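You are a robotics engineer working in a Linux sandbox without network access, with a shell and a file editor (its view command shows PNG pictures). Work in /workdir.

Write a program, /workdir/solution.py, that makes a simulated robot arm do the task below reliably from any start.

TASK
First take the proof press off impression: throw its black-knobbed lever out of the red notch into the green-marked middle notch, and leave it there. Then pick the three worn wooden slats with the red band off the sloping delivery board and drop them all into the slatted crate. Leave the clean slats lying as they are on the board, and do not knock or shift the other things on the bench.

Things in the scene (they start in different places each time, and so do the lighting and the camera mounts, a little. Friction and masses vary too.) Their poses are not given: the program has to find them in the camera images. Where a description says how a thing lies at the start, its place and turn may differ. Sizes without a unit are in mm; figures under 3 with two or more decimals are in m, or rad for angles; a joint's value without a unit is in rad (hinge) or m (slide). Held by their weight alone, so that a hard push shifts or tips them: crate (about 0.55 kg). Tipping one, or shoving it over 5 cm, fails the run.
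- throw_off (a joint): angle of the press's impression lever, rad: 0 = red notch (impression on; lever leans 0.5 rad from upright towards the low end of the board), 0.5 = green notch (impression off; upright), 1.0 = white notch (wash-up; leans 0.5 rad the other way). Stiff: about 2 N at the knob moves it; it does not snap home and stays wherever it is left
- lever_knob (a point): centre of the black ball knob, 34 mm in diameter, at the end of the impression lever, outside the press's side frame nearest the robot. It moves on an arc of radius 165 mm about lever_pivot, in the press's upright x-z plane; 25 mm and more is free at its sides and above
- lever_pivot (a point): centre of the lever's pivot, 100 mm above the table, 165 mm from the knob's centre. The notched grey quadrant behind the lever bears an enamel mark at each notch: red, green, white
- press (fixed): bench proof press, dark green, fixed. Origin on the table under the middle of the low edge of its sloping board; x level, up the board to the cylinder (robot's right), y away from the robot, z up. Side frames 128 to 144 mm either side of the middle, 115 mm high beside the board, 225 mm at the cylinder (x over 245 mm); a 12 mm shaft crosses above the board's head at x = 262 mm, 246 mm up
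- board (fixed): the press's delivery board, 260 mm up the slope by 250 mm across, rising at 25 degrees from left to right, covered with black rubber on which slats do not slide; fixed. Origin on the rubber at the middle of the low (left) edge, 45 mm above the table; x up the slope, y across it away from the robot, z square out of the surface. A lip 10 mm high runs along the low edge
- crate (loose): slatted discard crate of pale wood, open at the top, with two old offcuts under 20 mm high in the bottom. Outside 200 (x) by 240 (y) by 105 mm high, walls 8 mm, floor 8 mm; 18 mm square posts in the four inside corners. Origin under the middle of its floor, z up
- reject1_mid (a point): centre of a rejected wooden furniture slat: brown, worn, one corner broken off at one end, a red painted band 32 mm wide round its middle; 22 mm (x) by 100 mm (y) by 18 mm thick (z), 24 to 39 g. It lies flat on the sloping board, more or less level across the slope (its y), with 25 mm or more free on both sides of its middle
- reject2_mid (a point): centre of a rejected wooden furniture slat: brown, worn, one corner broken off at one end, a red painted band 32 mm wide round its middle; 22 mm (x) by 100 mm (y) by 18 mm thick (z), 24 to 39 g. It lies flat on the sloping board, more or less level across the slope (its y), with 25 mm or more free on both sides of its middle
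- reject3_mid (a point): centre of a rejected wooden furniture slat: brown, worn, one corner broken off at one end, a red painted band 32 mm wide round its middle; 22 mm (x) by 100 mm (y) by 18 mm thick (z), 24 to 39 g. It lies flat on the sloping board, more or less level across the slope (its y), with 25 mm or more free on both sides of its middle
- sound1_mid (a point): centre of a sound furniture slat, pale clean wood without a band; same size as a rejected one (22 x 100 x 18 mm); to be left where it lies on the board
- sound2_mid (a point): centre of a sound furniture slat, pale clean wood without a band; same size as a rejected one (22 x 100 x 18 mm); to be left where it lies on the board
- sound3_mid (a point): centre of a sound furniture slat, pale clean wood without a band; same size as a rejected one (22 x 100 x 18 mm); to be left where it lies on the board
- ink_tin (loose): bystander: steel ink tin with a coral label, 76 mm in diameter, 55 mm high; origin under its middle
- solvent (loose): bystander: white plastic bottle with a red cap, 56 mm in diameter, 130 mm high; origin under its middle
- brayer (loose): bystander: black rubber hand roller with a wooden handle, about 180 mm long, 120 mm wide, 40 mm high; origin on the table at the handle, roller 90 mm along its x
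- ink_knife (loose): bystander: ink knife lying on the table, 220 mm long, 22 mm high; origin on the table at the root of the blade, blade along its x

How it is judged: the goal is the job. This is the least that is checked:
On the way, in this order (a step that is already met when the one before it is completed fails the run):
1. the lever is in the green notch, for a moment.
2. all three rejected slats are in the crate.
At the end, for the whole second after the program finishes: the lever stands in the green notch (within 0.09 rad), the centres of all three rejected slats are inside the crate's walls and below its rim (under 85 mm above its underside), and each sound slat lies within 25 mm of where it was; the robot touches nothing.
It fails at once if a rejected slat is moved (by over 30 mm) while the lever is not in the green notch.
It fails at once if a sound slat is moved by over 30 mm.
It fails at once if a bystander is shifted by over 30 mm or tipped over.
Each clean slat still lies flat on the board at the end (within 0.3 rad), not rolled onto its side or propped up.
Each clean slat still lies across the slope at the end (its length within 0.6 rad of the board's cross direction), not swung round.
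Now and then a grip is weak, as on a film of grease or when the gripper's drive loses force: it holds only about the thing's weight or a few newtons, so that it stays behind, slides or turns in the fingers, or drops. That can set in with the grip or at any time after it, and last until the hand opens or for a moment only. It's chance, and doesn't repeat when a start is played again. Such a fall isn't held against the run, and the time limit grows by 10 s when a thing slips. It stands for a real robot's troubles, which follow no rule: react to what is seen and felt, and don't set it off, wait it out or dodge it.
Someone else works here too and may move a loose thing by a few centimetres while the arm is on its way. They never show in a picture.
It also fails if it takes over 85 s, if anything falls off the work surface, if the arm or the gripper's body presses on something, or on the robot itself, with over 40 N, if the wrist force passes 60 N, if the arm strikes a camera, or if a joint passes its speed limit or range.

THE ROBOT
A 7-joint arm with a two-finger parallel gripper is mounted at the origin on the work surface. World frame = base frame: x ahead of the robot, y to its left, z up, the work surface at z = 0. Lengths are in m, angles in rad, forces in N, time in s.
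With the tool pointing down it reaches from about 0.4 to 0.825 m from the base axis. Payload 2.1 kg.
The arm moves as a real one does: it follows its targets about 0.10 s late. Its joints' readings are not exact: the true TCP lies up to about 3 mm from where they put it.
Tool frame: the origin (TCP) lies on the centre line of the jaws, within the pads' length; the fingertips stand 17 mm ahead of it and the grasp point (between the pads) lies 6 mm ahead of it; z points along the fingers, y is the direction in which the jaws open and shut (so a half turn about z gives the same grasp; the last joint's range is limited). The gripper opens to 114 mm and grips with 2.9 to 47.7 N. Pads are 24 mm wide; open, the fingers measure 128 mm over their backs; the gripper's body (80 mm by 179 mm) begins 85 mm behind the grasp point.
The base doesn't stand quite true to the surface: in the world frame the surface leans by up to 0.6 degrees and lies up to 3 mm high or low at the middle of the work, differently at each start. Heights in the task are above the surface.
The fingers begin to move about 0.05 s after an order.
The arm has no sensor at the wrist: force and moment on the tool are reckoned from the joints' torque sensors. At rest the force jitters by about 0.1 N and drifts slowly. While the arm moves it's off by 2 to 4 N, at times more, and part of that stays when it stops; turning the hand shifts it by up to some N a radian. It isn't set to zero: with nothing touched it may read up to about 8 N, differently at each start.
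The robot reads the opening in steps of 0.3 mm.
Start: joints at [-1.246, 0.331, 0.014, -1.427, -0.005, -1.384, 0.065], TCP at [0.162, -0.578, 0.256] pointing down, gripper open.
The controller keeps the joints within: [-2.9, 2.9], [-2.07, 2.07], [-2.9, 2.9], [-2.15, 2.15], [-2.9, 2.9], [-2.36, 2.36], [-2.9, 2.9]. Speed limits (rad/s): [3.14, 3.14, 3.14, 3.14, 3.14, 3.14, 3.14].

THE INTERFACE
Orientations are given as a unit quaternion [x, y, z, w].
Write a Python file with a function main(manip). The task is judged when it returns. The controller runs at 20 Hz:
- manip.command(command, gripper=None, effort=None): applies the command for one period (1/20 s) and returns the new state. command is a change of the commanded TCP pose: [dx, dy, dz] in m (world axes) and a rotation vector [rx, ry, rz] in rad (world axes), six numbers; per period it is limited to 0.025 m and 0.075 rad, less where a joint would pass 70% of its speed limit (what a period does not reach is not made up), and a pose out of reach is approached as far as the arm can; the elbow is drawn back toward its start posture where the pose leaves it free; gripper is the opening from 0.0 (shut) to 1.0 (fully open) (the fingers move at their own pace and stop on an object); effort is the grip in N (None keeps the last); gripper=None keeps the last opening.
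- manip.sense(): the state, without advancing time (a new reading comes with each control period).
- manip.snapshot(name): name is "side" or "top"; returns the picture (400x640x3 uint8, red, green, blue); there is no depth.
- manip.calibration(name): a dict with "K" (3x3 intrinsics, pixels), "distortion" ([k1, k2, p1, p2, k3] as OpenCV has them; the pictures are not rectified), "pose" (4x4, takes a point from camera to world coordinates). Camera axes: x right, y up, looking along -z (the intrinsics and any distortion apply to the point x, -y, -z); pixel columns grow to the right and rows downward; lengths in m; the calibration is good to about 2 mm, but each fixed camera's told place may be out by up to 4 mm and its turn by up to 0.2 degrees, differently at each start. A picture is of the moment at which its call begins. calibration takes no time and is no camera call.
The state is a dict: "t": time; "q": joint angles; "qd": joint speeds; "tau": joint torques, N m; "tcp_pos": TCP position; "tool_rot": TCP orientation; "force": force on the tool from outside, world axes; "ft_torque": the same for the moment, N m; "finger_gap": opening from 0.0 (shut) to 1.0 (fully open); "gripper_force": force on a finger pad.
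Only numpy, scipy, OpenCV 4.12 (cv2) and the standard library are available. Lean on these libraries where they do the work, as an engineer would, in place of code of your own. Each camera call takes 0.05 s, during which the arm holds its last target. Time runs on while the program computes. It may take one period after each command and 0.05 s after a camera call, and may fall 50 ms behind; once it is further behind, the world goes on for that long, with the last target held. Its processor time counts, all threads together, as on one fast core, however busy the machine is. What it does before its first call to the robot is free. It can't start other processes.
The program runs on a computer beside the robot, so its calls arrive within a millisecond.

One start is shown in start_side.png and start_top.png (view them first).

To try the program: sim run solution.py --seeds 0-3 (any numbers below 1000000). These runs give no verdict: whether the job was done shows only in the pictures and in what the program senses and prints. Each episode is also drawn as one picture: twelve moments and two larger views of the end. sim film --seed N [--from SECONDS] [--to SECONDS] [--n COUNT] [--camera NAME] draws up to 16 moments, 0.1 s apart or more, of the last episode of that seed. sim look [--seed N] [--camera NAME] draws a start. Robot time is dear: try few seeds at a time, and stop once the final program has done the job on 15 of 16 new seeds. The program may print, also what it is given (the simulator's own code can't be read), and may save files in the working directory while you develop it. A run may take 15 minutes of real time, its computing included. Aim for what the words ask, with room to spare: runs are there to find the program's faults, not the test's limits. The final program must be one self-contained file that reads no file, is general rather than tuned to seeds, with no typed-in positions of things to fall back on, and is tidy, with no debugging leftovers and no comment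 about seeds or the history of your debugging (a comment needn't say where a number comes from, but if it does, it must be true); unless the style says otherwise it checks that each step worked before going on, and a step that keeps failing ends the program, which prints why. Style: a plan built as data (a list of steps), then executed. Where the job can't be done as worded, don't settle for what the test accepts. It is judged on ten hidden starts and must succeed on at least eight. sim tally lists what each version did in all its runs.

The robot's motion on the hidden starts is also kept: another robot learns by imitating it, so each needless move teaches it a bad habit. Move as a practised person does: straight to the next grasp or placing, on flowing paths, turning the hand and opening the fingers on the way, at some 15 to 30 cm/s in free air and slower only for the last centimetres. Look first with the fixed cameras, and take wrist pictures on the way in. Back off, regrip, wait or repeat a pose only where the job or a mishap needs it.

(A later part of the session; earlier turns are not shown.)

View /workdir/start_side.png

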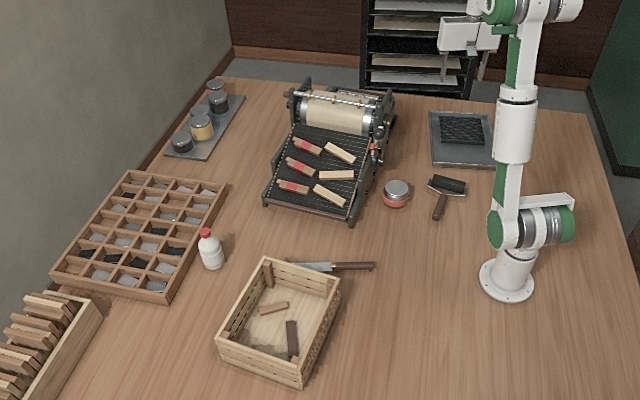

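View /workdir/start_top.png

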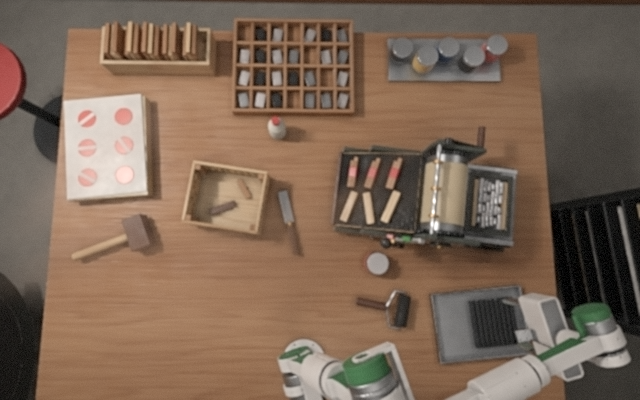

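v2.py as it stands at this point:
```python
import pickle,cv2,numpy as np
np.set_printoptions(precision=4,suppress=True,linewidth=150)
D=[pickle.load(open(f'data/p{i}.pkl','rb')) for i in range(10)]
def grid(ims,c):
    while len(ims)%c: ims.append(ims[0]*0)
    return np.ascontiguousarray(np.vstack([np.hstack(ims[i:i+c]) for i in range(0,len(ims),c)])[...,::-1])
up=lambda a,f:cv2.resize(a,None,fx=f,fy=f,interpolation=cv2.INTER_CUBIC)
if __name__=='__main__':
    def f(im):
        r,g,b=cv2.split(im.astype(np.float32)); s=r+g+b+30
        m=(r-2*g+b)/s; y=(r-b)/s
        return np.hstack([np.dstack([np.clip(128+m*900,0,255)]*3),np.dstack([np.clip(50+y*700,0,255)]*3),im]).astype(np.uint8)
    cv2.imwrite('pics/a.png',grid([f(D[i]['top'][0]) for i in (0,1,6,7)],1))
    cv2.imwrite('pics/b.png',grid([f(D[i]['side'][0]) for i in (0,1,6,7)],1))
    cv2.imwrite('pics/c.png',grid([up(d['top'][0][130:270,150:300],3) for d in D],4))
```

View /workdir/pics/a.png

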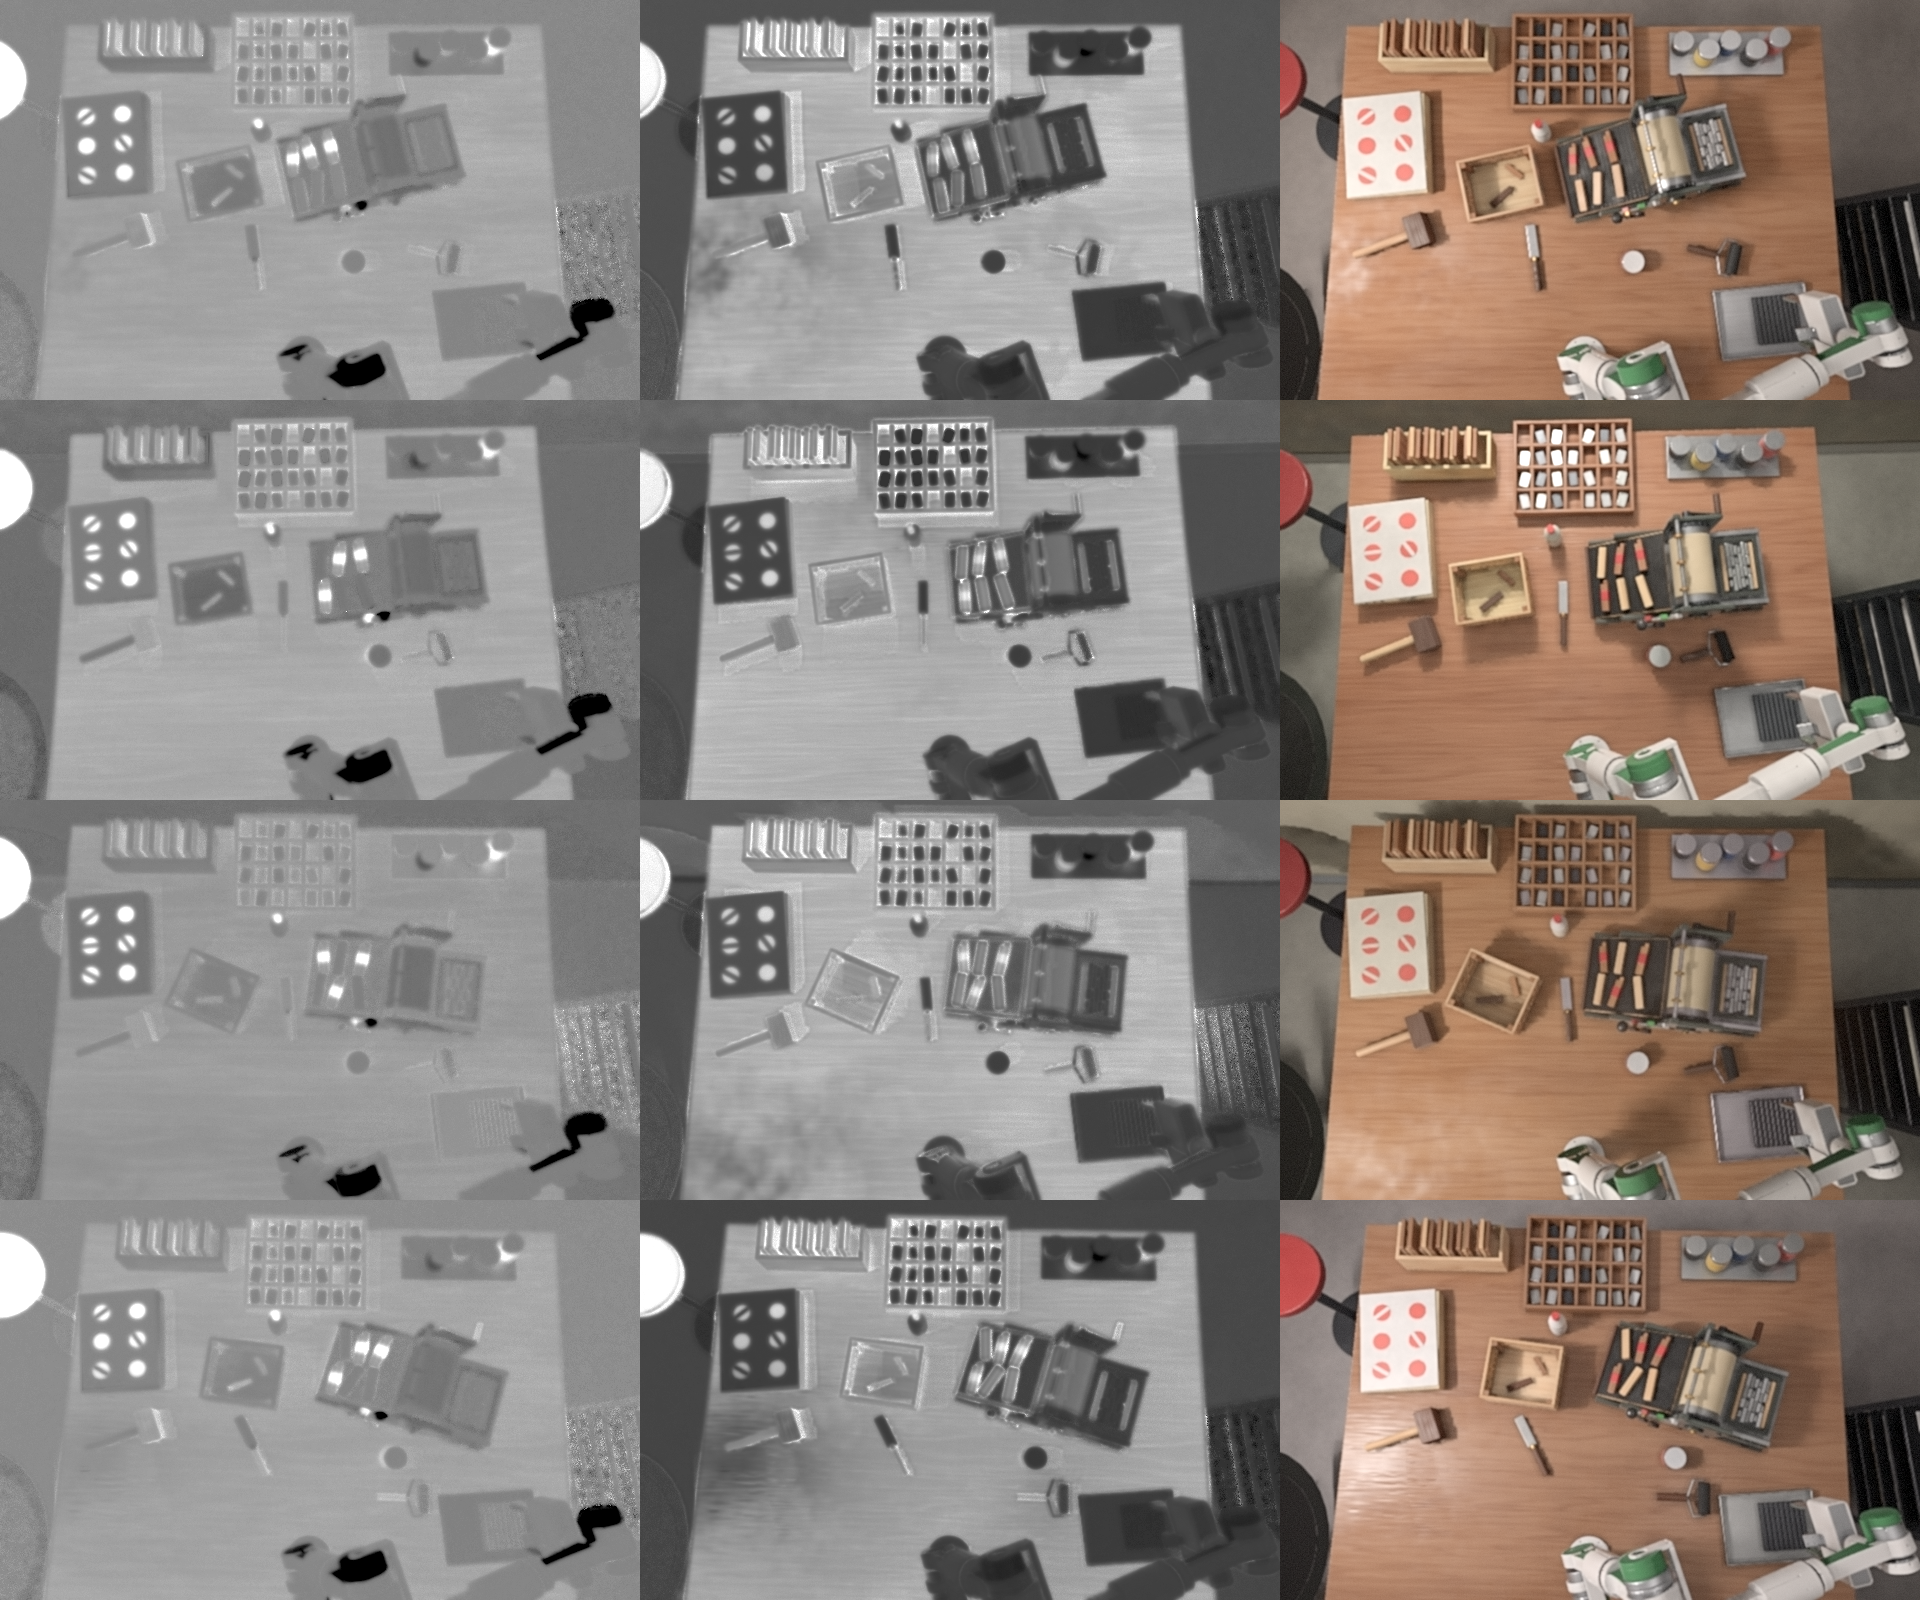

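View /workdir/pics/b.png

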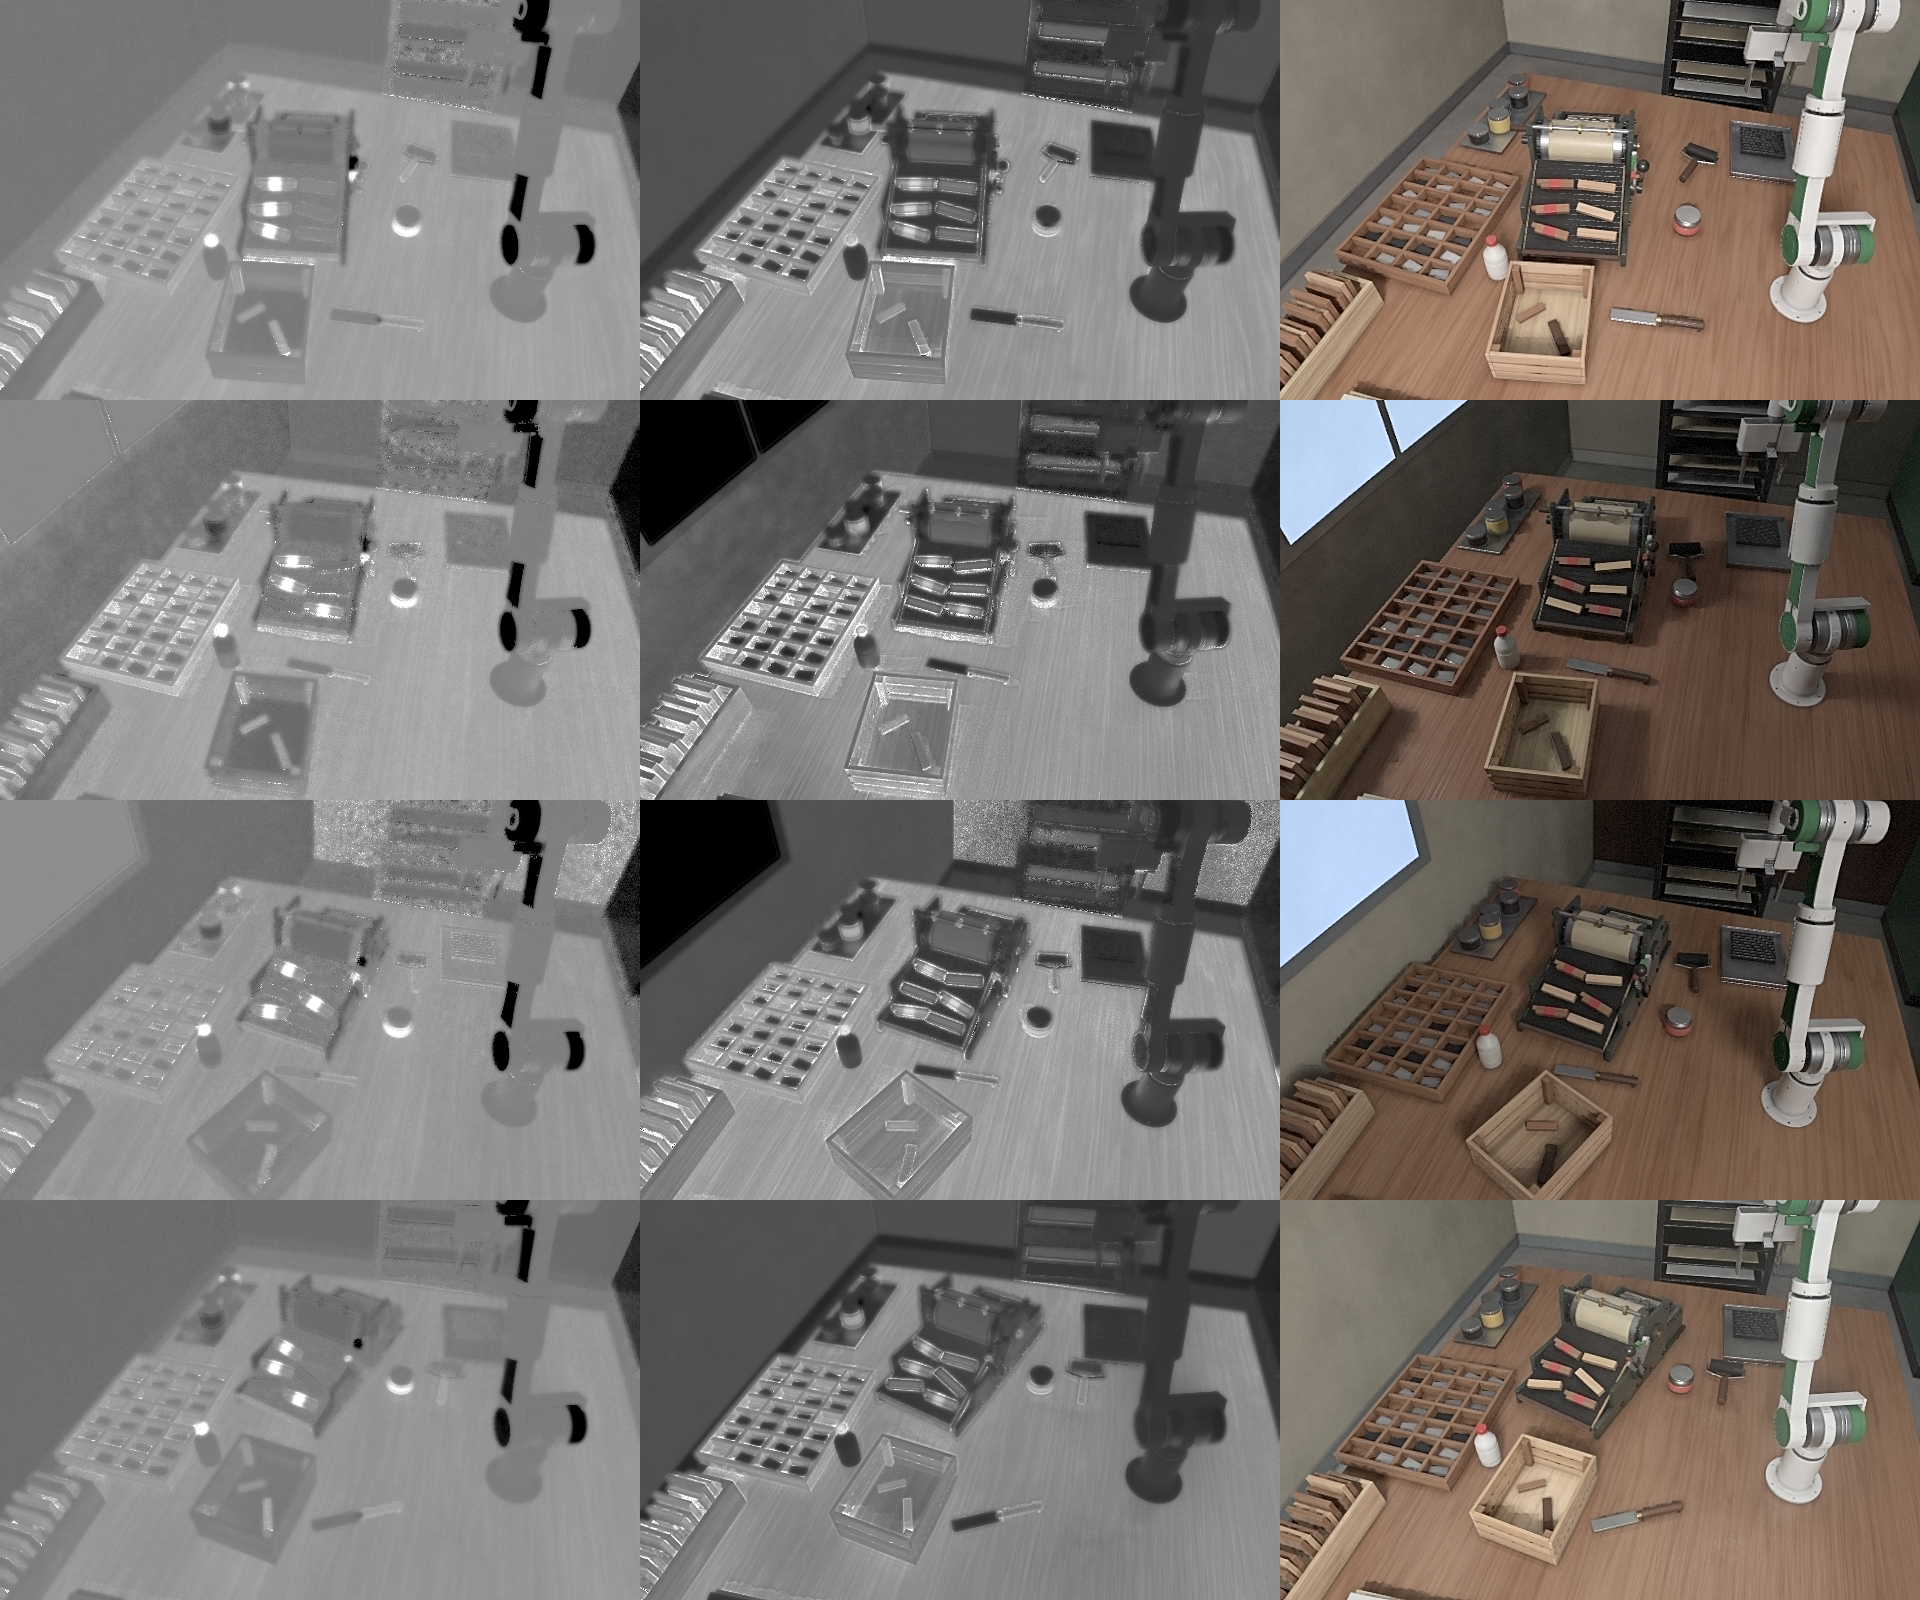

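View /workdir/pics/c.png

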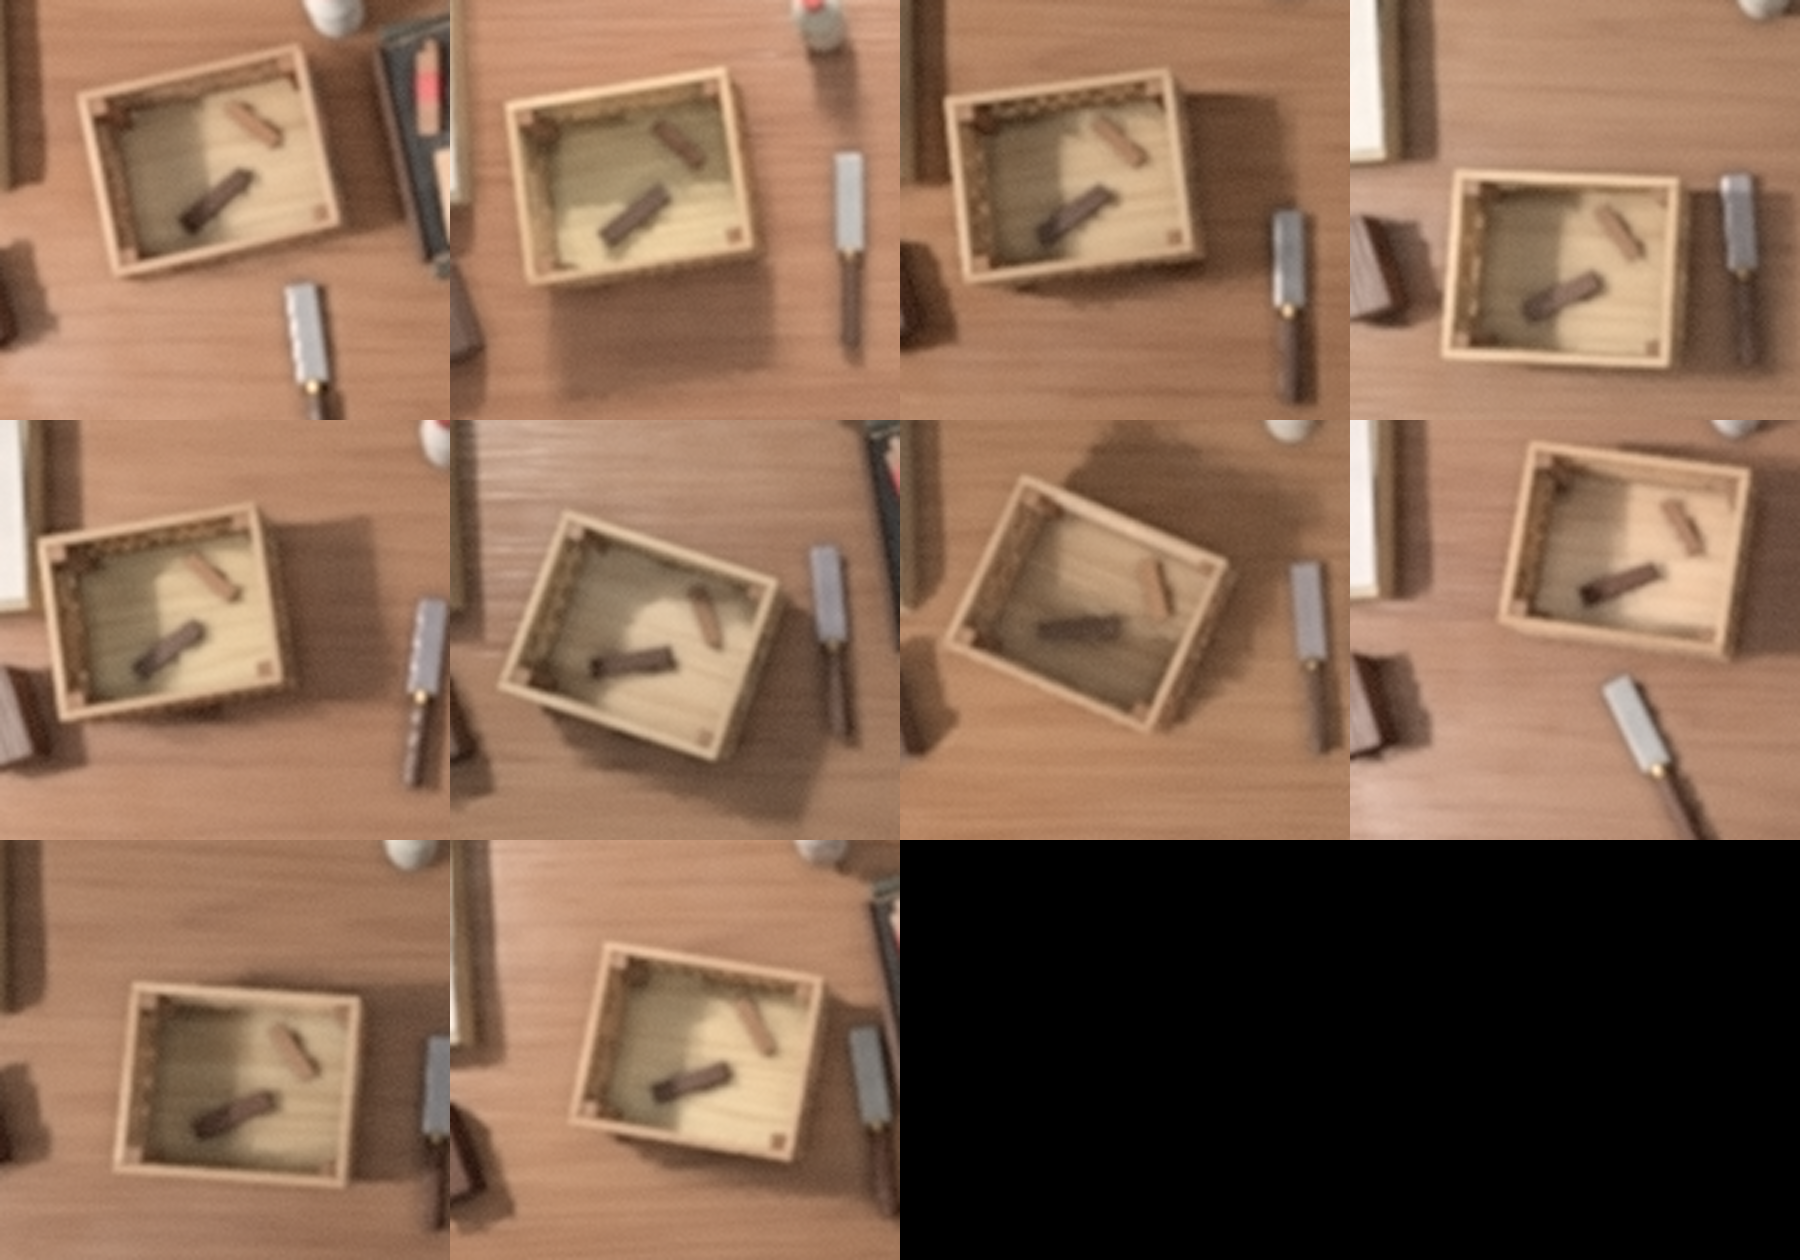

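```bash
cd /workdir; cat > v3.py <<'E'
from v2 import *
from scipy.spatial.transform import Rotation as Rot
class Cam:
    def __init__(s,c):
        s.K=c['K'];s.d=c['distortion'];s.R=c['pose'][:3,:3]@np.diag([1,-1,-1.]);s.o=c['pose'][:3,3]
    def proj(s,P):
        p=(P-s.o)@s.R; x=p[...,:2]/p[...,2:]; r=(x*x).sum(-1,keepdims=True)
        return x*(1+s.d[0]*r)*s.K[0,0]+s.K[:2,2]
    def ray(s,uv):
        x=cv2.undistortPoints(np.array(uv,float).reshape(1,1,2),s.K,s.d).ravel(); d=s.R@np.r_[x,1]; return d/np.linalg.norm(d)
def tri(cs,uvs):
    A=0;b=0
    for c,u in zip(cs,uvs):
        d=c.ray(u);M=np.eye(3)-np.outer(d,d);A=A+M;b=b+M@c.o
    p=np.linalg.solve(A,b); return p,[c.proj(p)-u for c,u in zip(cs,uvs)]
if __name__=='__main__':
  d=D[3];T=Cam(d['ctop']);S=Cam(d['cside'])
  t=lambda u:(np.array(u)+.5)/4-.5+[310,120]; s=lambda u:(np.array(u)+.5)/4-.5+[220,60]
  P=[]
  for a,b in [((515,145),(401,178)),((513,253),(503,197)),((510,372),(609,216)),((336,489),(701,326)),((349,456),(667,385))]:
    p,r=tri([T,S],[t(a),s(b)]);P.append(p);print(p,r)
  ey=P[0]-P[2];ey[2]=0;print(np.linalg.norm(ey));ey/=np.linalg.norm(ey);ex=np.cross(ey,[0,0,1]);R=np.c_[ex,ey,[0,0,1]]
  o=P[1]-R@[.262,0,.246];print(o,ex)
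  for p in P:print(R.T@(p-o))
  r=T.ray(t((415,460)))
  for z in(.2,.22,.24):print('green',R.T@(T.o+r*(z-T.o[2])/r[2]-o))
  Rb=R@Rot.from_euler('y',-25,degrees=True).as_matrix();ob=o+[0,0,.045]
  ims=[]
  for RR,oo,x0 in((Rb,ob,-.05),(R,o+[0,0,.22],.1)):
   for c,im in((T,d['top']),(S,d['side'])):
    X,Y=np.meshgrid(x0+np.arange(800)*.0005,.2-np.arange(800)*.0005)
    uv=c.proj(oo+np.dstack([X,Y,0*X])@RR.T).astype(np.float32)
    a=cv2.remap(np.mean(im,0).astype(np.uint8),uv,None,cv2.INTER_CUBIC)
    for k in range(0,800,100): a[k,::4]=(0,255,255);a[::4,k]=(0,255,255)
    ims.append(a)
  cv2.imwrite('pics/a.png',grid(ims,2))
E
python3 v3.py
```

View /workdir/pics/a.png

```text
[ 0.6068 -0.358   0.2498] [array([0.0208, 0.1201]), array([-0.1158, -0.0198])]
[ 0.5288 -0.3566  0.2476] [array([0.042 , 0.2579]), array([-0.2514, -0.0344])]
[ 0.4465 -0.3534  0.2473] [array([-0.0943, -0.6021]), array([0.5924, 0.0561])]
[ 0.36   -0.231   0.2506] [array([-0.0068, -0.0534]), array([0.0565, 0.0041])]
[ 0.3829 -0.2542  0.1806] [array([0.0659, 0.5096]), array([-0.5442, -0.0482])]
0.16036463583184946
[ 0.5363 -0.0947  0.0016] [-0.0286 -0.9996  0.    ]
[0.2611 0.078  0.2483]
[ 0.262 -0.     0.246]
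[ 0.2611 -0.0824  0.2457]
[ 0.1412 -0.1723  0.2491]
[ 0.1637 -0.1488  0.179 ]
green [ 0.2078 -0.1482  0.1984]
green [ 0.203  -0.1487  0.2184]
green [ 0.1982 -0.1492  0.2384]
```

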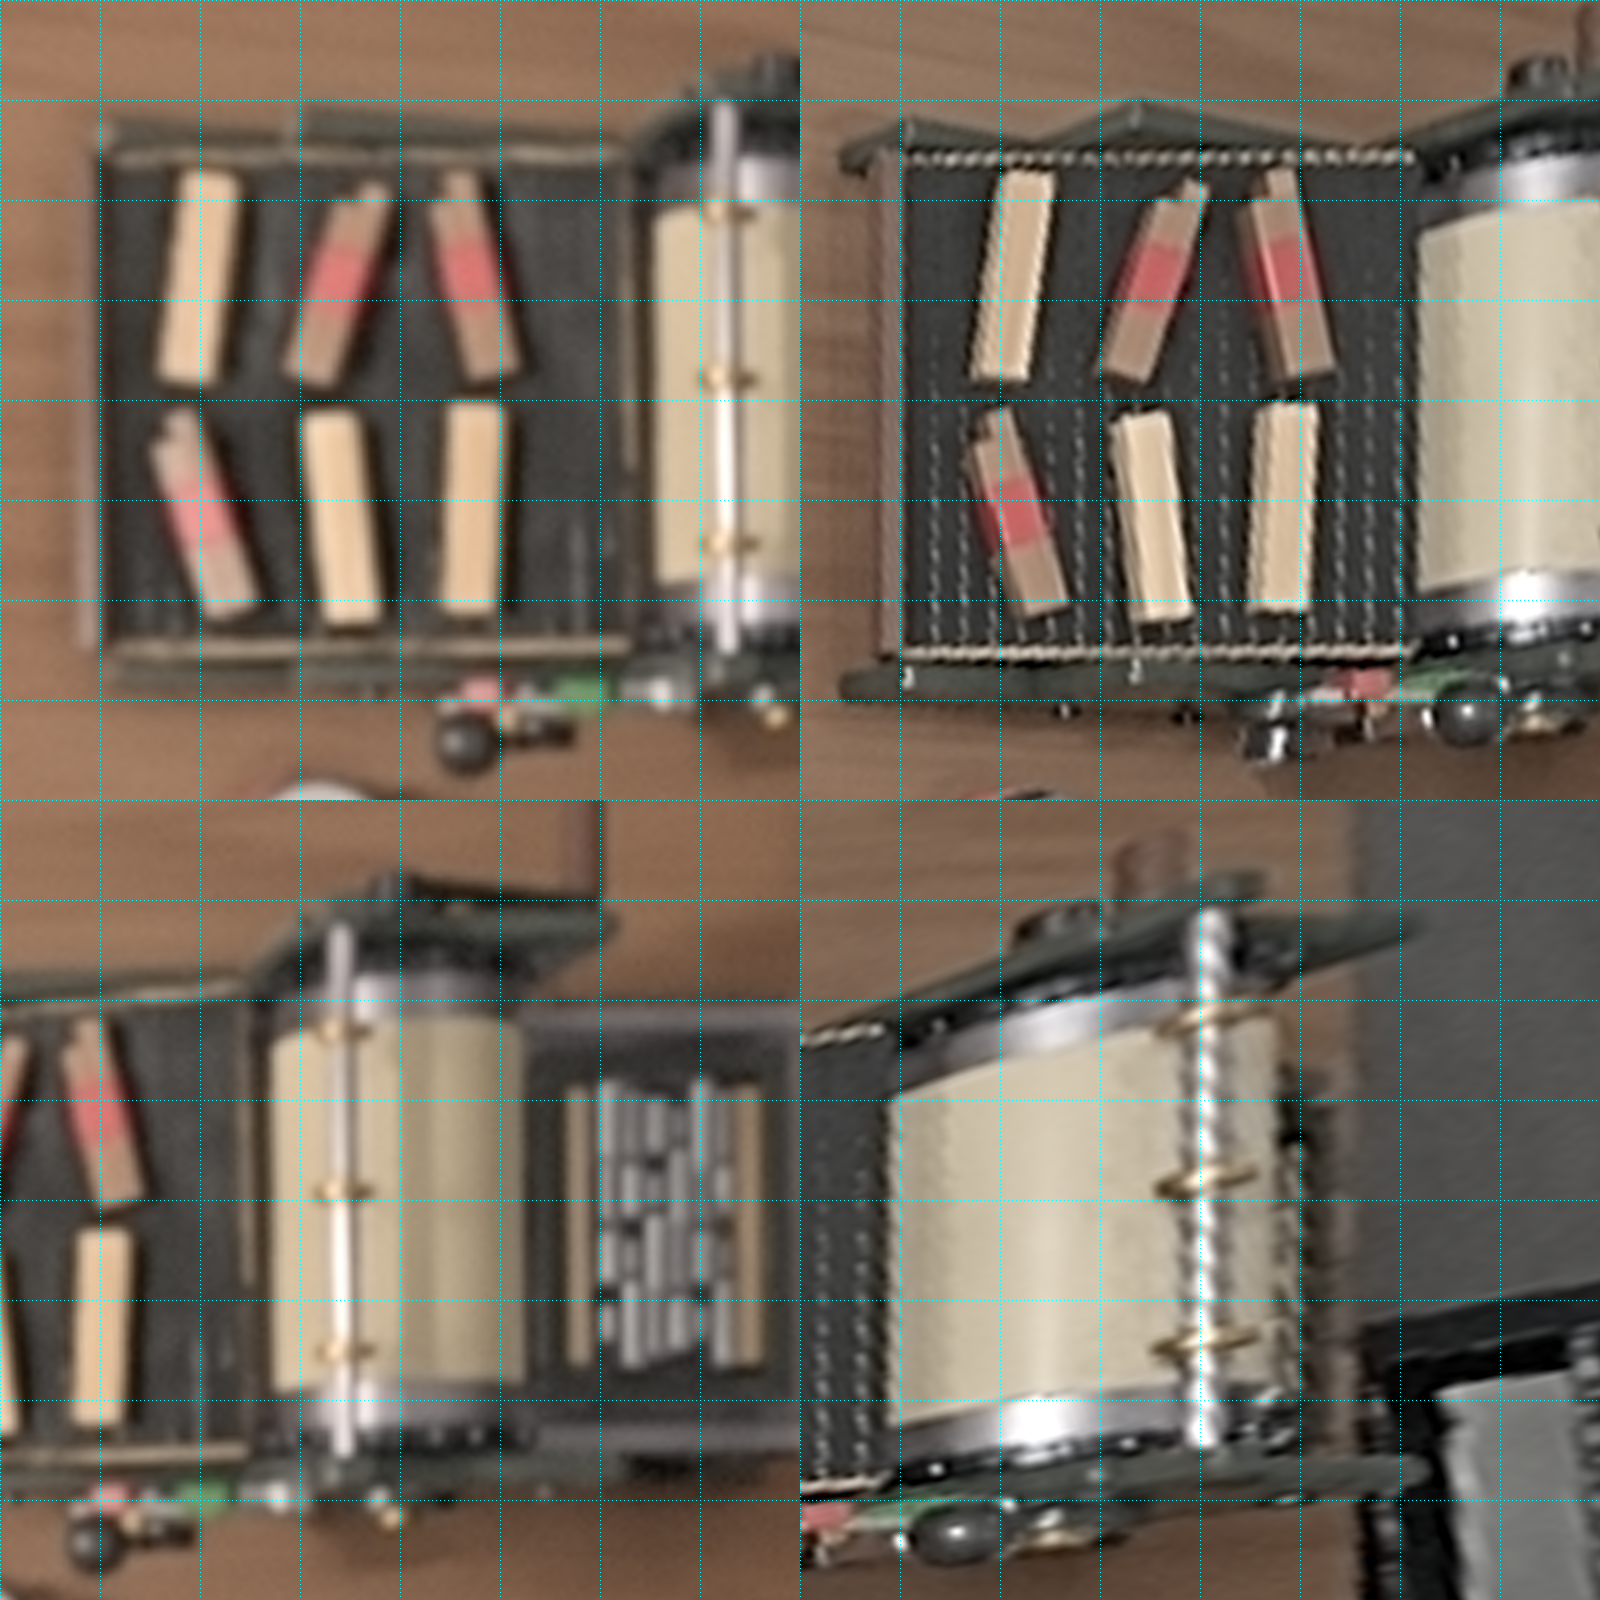

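```bash
cd /workdir; cat > vis.py <<'E'
import itertools
from dataclasses import dataclass

import cv2
import numpy as np
from scipy.optimize import minimize
from scipy.spatial.transform import Rotation

cv2.setNumThreads(1)

UP = np.array([0.0, 0.0, 1.0])
SLOPE = np.radians(25)
PIVOT = np.array([0.220, -0.172, 0.100])
LEVER_RADIUS, KNOB_RADIUS = 0.165, 0.017
CRATE_HALF, CRATE_RIM = np.array([0.100, 0.120]), 0.105
SLAT_HALF = np.array([0.011, 0.050, 0.009])


def unit(v):
    return v / np.linalg.norm(v)


@dataclass
class Frame:
    """A rigid pose: origin and rotation matrix."""
    origin: np.ndarray
    axes: np.ndarray

    def world(self, points):
        return np.asarray(points) @ self.axes.T + self.origin

    def local(self, points):
        return (np.asarray(points) - self.origin) @ self.axes

    def child(self, other):
        return Frame(self.world(other.origin), self.axes @ other.axes)

    def moved(self, x, y, yaw):
        return self.child(Frame(np.array([x, y, 0.0]), Rotation.from_rotvec(yaw * UP).as_matrix()))


TABLE = Frame(np.zeros(3), np.eye(3))
BOARD_IN_PRESS = Frame(0.045 * UP, Rotation.from_euler("y", -SLOPE).as_matrix())

BRIGHT, RED, WARM = np.eye(3)


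class Camera:
    def __init__(self, calibration):
        self.K, self.distortion = np.array(calibration["K"]), np.array(calibration["distortion"])
        pose = np.array(calibration["pose"])
        self.frame = Frame(pose[:3, 3], pose[:3, :3] * [1, -1, -1])

    def project(self, points):
        p = self.frame.local(points)
        x, y = p[..., 0] / p[..., 2], p[..., 1] / p[..., 2]
        r2 = x * x + y * y
        gain = 1 + r2 * (self.distortion[0] + r2 * self.distortion[1])
        return np.stack([x * gain * self.K[0, 0] + self.K[0, 2], y * gain * self.K[1, 1] + self.K[1, 2]], -1)

    def ray(self, pixel):
        xy = cv2.undistortPoints(np.reshape(pixel, (1, 1, 2)).astype(float), self.K, self.distortion)
        return unit(self.frame.axes @ np.append(xy, 1))

    def on_plane(self, pixel, plane, height=0.0):
        eye, ray = plane.local(self.frame.origin), self.ray(pixel) @ plane.axes
        return eye + ray * (height - eye[2]) / ray[2]


class View:
    def __init__(self, camera, picture):
        self.camera = camera
        r, g, b = cv2.split(picture.astype(np.float32))
        total = r + g + b + 30
        self.maps = cv2.merge([2 * np.log(total), 8 * (r - 2 * g + b) / total, 8 * (r - b) / total])
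        self.blurred = {}

    def sample(self, points, blur):
        if blur not in self.blurred:
            self.blurred[blur] = cv2.GaussianBlur(self.maps, (0, 0), blur)
        pixels = self.camera.project(points).astype(np.float32)
        return cv2.remap(self.blurred[blur], pixels, None, cv2.INTER_LINEAR, borderMode=cv2.BORDER_REPLICATE)


class Pattern:
    def __init__(self, pairs, frame=TABLE):
        more, less, channel = (np.array(column, float) for column in zip(*pairs))
        self.points, self.channel = frame.world(np.vstack([more, less])), channel

    def __add__(self, other):
        return Pattern([pair for p in (self, other) for pair in zip(*np.split(p.points, 2), p.channel)])

    def scores(self, views, base, poses, blur):
        x, y, yaw = np.atleast_2d(poses).T[:, :, None]
        px, py, pz = self.points.T
        c, s = np.cos(yaw), np.sin(yaw)
        points = base.world(np.stack([x + c * px - s * py, y + s * px + c * py, pz + 0 * x], -1))
        total, n = 0, len(self.channel)
        for view in views:
            values = view.sample(points, blur)
            total = total + np.tanh(((values[:, :n] - values[:, n:]) * self.channel).sum(-1)).mean(-1)
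        return total / len(views)

    def search(self, views, base, xs, ys, yaws, blur):
        poses = np.stack(np.meshgrid(xs, ys, yaws), -1).reshape(-1, 3)
        scores = np.concatenate([self.scores(views, base, poses[i:i + 500], blur) for i in range(0, len(poses), 500)])
        return base.moved(*poses[scores.argmax()])

    def polish(self, views, base, blur=0.7):
        scale = np.array([0.003, 0.003, 0.003 / np.abs(self.points[:, :2]).max()])
        best = minimize(lambda v: -self.scores(views, base, v * scale, blur)[0], np.zeros(3), method="Nelder-Mead",
                        options=dict(initial_simplex=np.vstack([np.zeros(3), np.eye(3)]), xatol=0.08, fatol=1e-2, maxfev=90))
        return base.moved(*best.x * scale), -best.fun


def span(half, step):
    return np.arange(-round(half / step), round(half / step) + 1) * step

SIDES = (-1, 1)
ALONG = np.linspace(0.02, 0.24, 10)
ACROSS = np.linspace(-0.07, 0.07, 6)
PRESS_OUTLINE = Pattern(
    [((x, s * 0.185, 0.03), (x, s * 0.125, 0.07 + 0.4 * x), WARM) for x in (0.02, 0.07) for s in SIDES]
    + [((-0.035, y, 0.04), (0.012, y, 0.05), WARM) for y in (-0.1, 0, 0.1)]
    + [((0.29, y, 0.22), (0.215, y, 0.145), BRIGHT) for y in (-0.07, 0, 0.07)]
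    + [((0.35, y, 0.22), (0.41, y, 0.1), WARM) for y in (-0.07, 0, 0.07)]
    + [((0.32, s * 0.065, 0.22), (0.32, s * 0.125, 0.22), WARM) for s in SIDES]
    + [((0.165, -0.149, 0.18), (0.213, -0.149, 0.195), RED)] * 2)
PRESS_DETAIL = Pattern(
    [((x, s * 0.123, 0), (x, s * (0.123 + d), 0), BRIGHT) for x in ALONG for s in SIDES for d in (-0.006, 0.006)]
    + [((-0.004, y, 0.010), (0.004, y, 0.010), WARM + BRIGHT) for y in np.linspace(-0.11, 0.11, 10)], BOARD_IN_PRESS
) + Pattern(
    [((0.262, y, 0.246), (0.262, y + d, 0.246), WARM) for y in (-0.08, 0, 0.08) for d in (-0.01, 0.01)] * 2
    + [((0.262 + d, y, 0.246 + 0.4 * d), (0.262, y, 0.246), 2 * WARM) for y in (-0.055, -0.04, -0.025, 0.025, 0.04, 0.055) for d in (-0.011, 0.011)]
    + [((0.262, s * y, 0.246), (0.262 + d, s * y, 0.246 + 0.4 * d), BRIGHT) for y in (0.115, 0.12, 0.125) for s in SIDES for d in (-0.009, 0.009)])

def rectangle(half, z, count):
    t = np.linspace(-0.75, 0.75, count)
    return [(s * half[0], u * half[1], z) for s in SIDES for u in t] + [(u * half[0], s * half[1], z) for s in SIDES for u in t]

def ring_pairs(half, more, less, z, count, channel):
    return [(a, b, channel) for a, b in zip(rectangle(half + more, z, count), rectangle(half + less, z, count))]

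CRATE_OUTLINE = Pattern(ring_pairs(CRATE_HALF, 0.025, -0.012, CRATE_RIM, 3, 2 * RED) + ring_pairs(CRATE_HALF, -0.004, 0.02, CRATE_RIM, 3, BRIGHT)
   + ring_pairs(CRATE_HALF, -0.004, -0.025, CRATE_RIM, 3, BRIGHT))
CRATE_DETAIL = Pattern(ring_pairs(CRATE_HALF, -0.004, 0.005, CRATE_RIM, 6, 2 * BRIGHT) + ring_pairs(CRATE_HALF, -0.004, -0.013, CRATE_RIM, 6, 2 * BRIGHT))
E
cat > v4.py <<'E'
from v2 import *
from vis import *
import time
yaw=lambda f:np.arctan2(f.axes[1,0],f.axes[0,0])
acc=[0]*4;ov=[]
for i,d in enumerate(D):
    t0=time.time()
    T,S=[View(Camera(d['c'+n]),d[n][0]) for n in('top','side')]
    p=PRESS_OUTLINE.search([T],TABLE,np.arange(.3,.85,.015),np.arange(-.45,.35,.015),-np.pi/2+span(.7,.1),2.5)
    p0=p
    p,s0=PRESS_OUTLINE.polish([T],p,2.5)
    p=PRESS_DETAIL.search([T,S],p,span(.018,.003),span(.018,.003),span(.08,.02),1.2)
    pt,st=PRESS_DETAIL.polish([T],p);ps,ss=PRESS_DETAIL.polish([S],p)
    t1=time.time()
    c=CRATE_OUTLINE.search([T],TABLE,np.arange(.25,.8,.015),np.arange(-.5,.65,.015),np.arange(0,np.pi,.16),2.5)
    c0=c
    c=CRATE_DETAIL.search([T],c,span(.02,.004),span(.02,.004),span(.15,.03),1.2)
    ct,sc=CRATE_DETAIL.polish([T],c);cs,sc2=CRATE_DETAIL.polish([S],c)
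    print(i,pt.origin[:2],round(yaw(pt),3),'coarse',(p0.origin-pt.origin)[:2],round(yaw(p0)-yaw(pt),3),'side',pt.local(ps.origin)[:2],np.array([yaw(ps)-yaw(pt),s0,st,ss]),'%.2f'%(t1-t0))
    print('    crate',ct.origin[:2],round(yaw(ct),2),(c0.origin-ct.origin)[:2],(cs.origin-ct.origin)[:2],np.array([sc,sc2]),'%.2f'%(time.time()-t1))
    k=0
    for kind in(0,1):
      for v,f,n in((T,pt,'top'),(S,ps,'side')):
        X,Y=np.meshgrid((-.05,.05)[kind]+np.arange(800)*.0005,.2-np.arange(800)*.0005)
        ff=f.child(BOARD_IN_PRESS) if kind==0 else f
        uv=v.camera.project(ff.world(np.dstack([X,Y,0*X+(0,.246)[kind]]))).astype(np.float32)
        acc[k]=acc[k]+cv2.remap(d[n][0],uv,None,cv2.INTER_CUBIC)/len(D);k+=1
for a in acc:
    for k in range(0,800,100): a[k,::4]=(0,255,255);a[::4,k]=(0,255,255)
cv2.imwrite('pics/a.png',grid([a.astype(np.uint8) for a in acc],2))
E
OMP_NUM_THREADS=1 python3 v4.py
```

View /workdir/pics/a.png

```text
0 [0.5826 0.0639] -1.355 coarse [ 0.0024 -0.0039] -0.015 side [-0.0017 -0.0062] [-0.0006  0.6817  0.4245  0.6522] 0.11
    crate [0.568  0.2721] 0.23 [-0.003   0.0079] [-0.0073 -0.0025] [0.7177 0.7239] 0.21
1 [ 0.5776 -0.0099] -1.503 coarse [ 0.0224 -0.0051] -0.068 side [0.0061 0.0013] [-0.0011  0.618   0.4908  0.6775] 0.10
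    crate [0.5558 0.3206] 0.15 [0.0092 0.0044] [ 0.0015 -0.0062] [0.7069 0.8695] 0.21
2 [ 0.5827 -0.1404] -1.733 coarse [-0.0127  0.0054] 0.062 side [-0.0097 -0.0015] [-0.0009  0.6467  0.5     0.5142] 0.10
    crate [0.5459 0.3182] 0.16 [0.0041 0.0068] [-0.0008  0.0033] [0.7675 0.7608] 0.20
3 [ 0.5355 -0.0967] -1.596 coarse [-0.0105  0.0067] 0.026 side [ 0.0002 -0.0012] [0.0006 0.6049 0.5346 0.6271] 0.10
    crate [0.4206 0.2972] -0.02 [ 0.0094 -0.0022] [-0.0011  0.0042] [0.7835 0.7816] 0.21
4 [ 0.6135 -0.0459] -1.66 coarse [0.0015 0.0009] -0.01 side [-0.003   0.0005] [0.0153 0.6544 0.4574 0.5002] 0.10
    crate [0.5333 0.3529] 0.19 [0.0017 0.0021] [0.0001 0.003 ] [0.7111 0.5697] 0.21
5 [0.6065 0.0324] -1.418 coarse [ 0.0085 -0.0024] -0.053 side [-0.0013  0.0019] [-0.0033  0.6061  0.4752  0.6605] 0.10
    crate [0.5015 0.295 ] 2.81 [ 0.0035 -0.    ] [ 0.0006 -0.0002] [0.7225 0.7694] 0.21
6 [ 0.6091 -0.0143] -1.687 coarse [ 0.0059 -0.0007] 0.016 side [0.0001 0.001 ] [0.0029 0.5699 0.4019 0.4891] 0.10
    crate [0.5382 0.2975] 2.74 [-0.0032 -0.0025] [0.0018 0.0011] [0.7481 0.7285] 0.21
7 [ 0.6517 -0.0468] -1.86 coarse [0.0083 0.0018] -0.011 side [-0.001  -0.0007] [0.0172 0.6443 0.3972 0.3407] 0.10
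    crate [ 0.5863 -0.2725] 0.63 [-0.0063  0.0125] [-0.0038  0.0017] [0.2479 0.0805] 0.21
8 [ 0.6035 -0.0478] -1.654 coarse [-0.0035  0.0028] -0.017 side [ 0.0047 -0.0027] [0.004  0.5854 0.4872 0.499 ] 0.10
    crate [0.4635 0.2324] -0.05 [-0.0035  0.0026] [-0.0028 -0.0014] [0.7547 0.6849] 0.21
9 [0.576  0.0304] -1.388 coarse [-0.006  -0.0004] 0.017 side [-0.0112 -0.0034] [0.0029 0.5737 0.4394 0.563 ] 0.10
    crate [0.5257 0.241 ] 2.96 [0.0093 0.009 ] [-0.0061  0.0087] [0.6301 0.6615] 0.21
```

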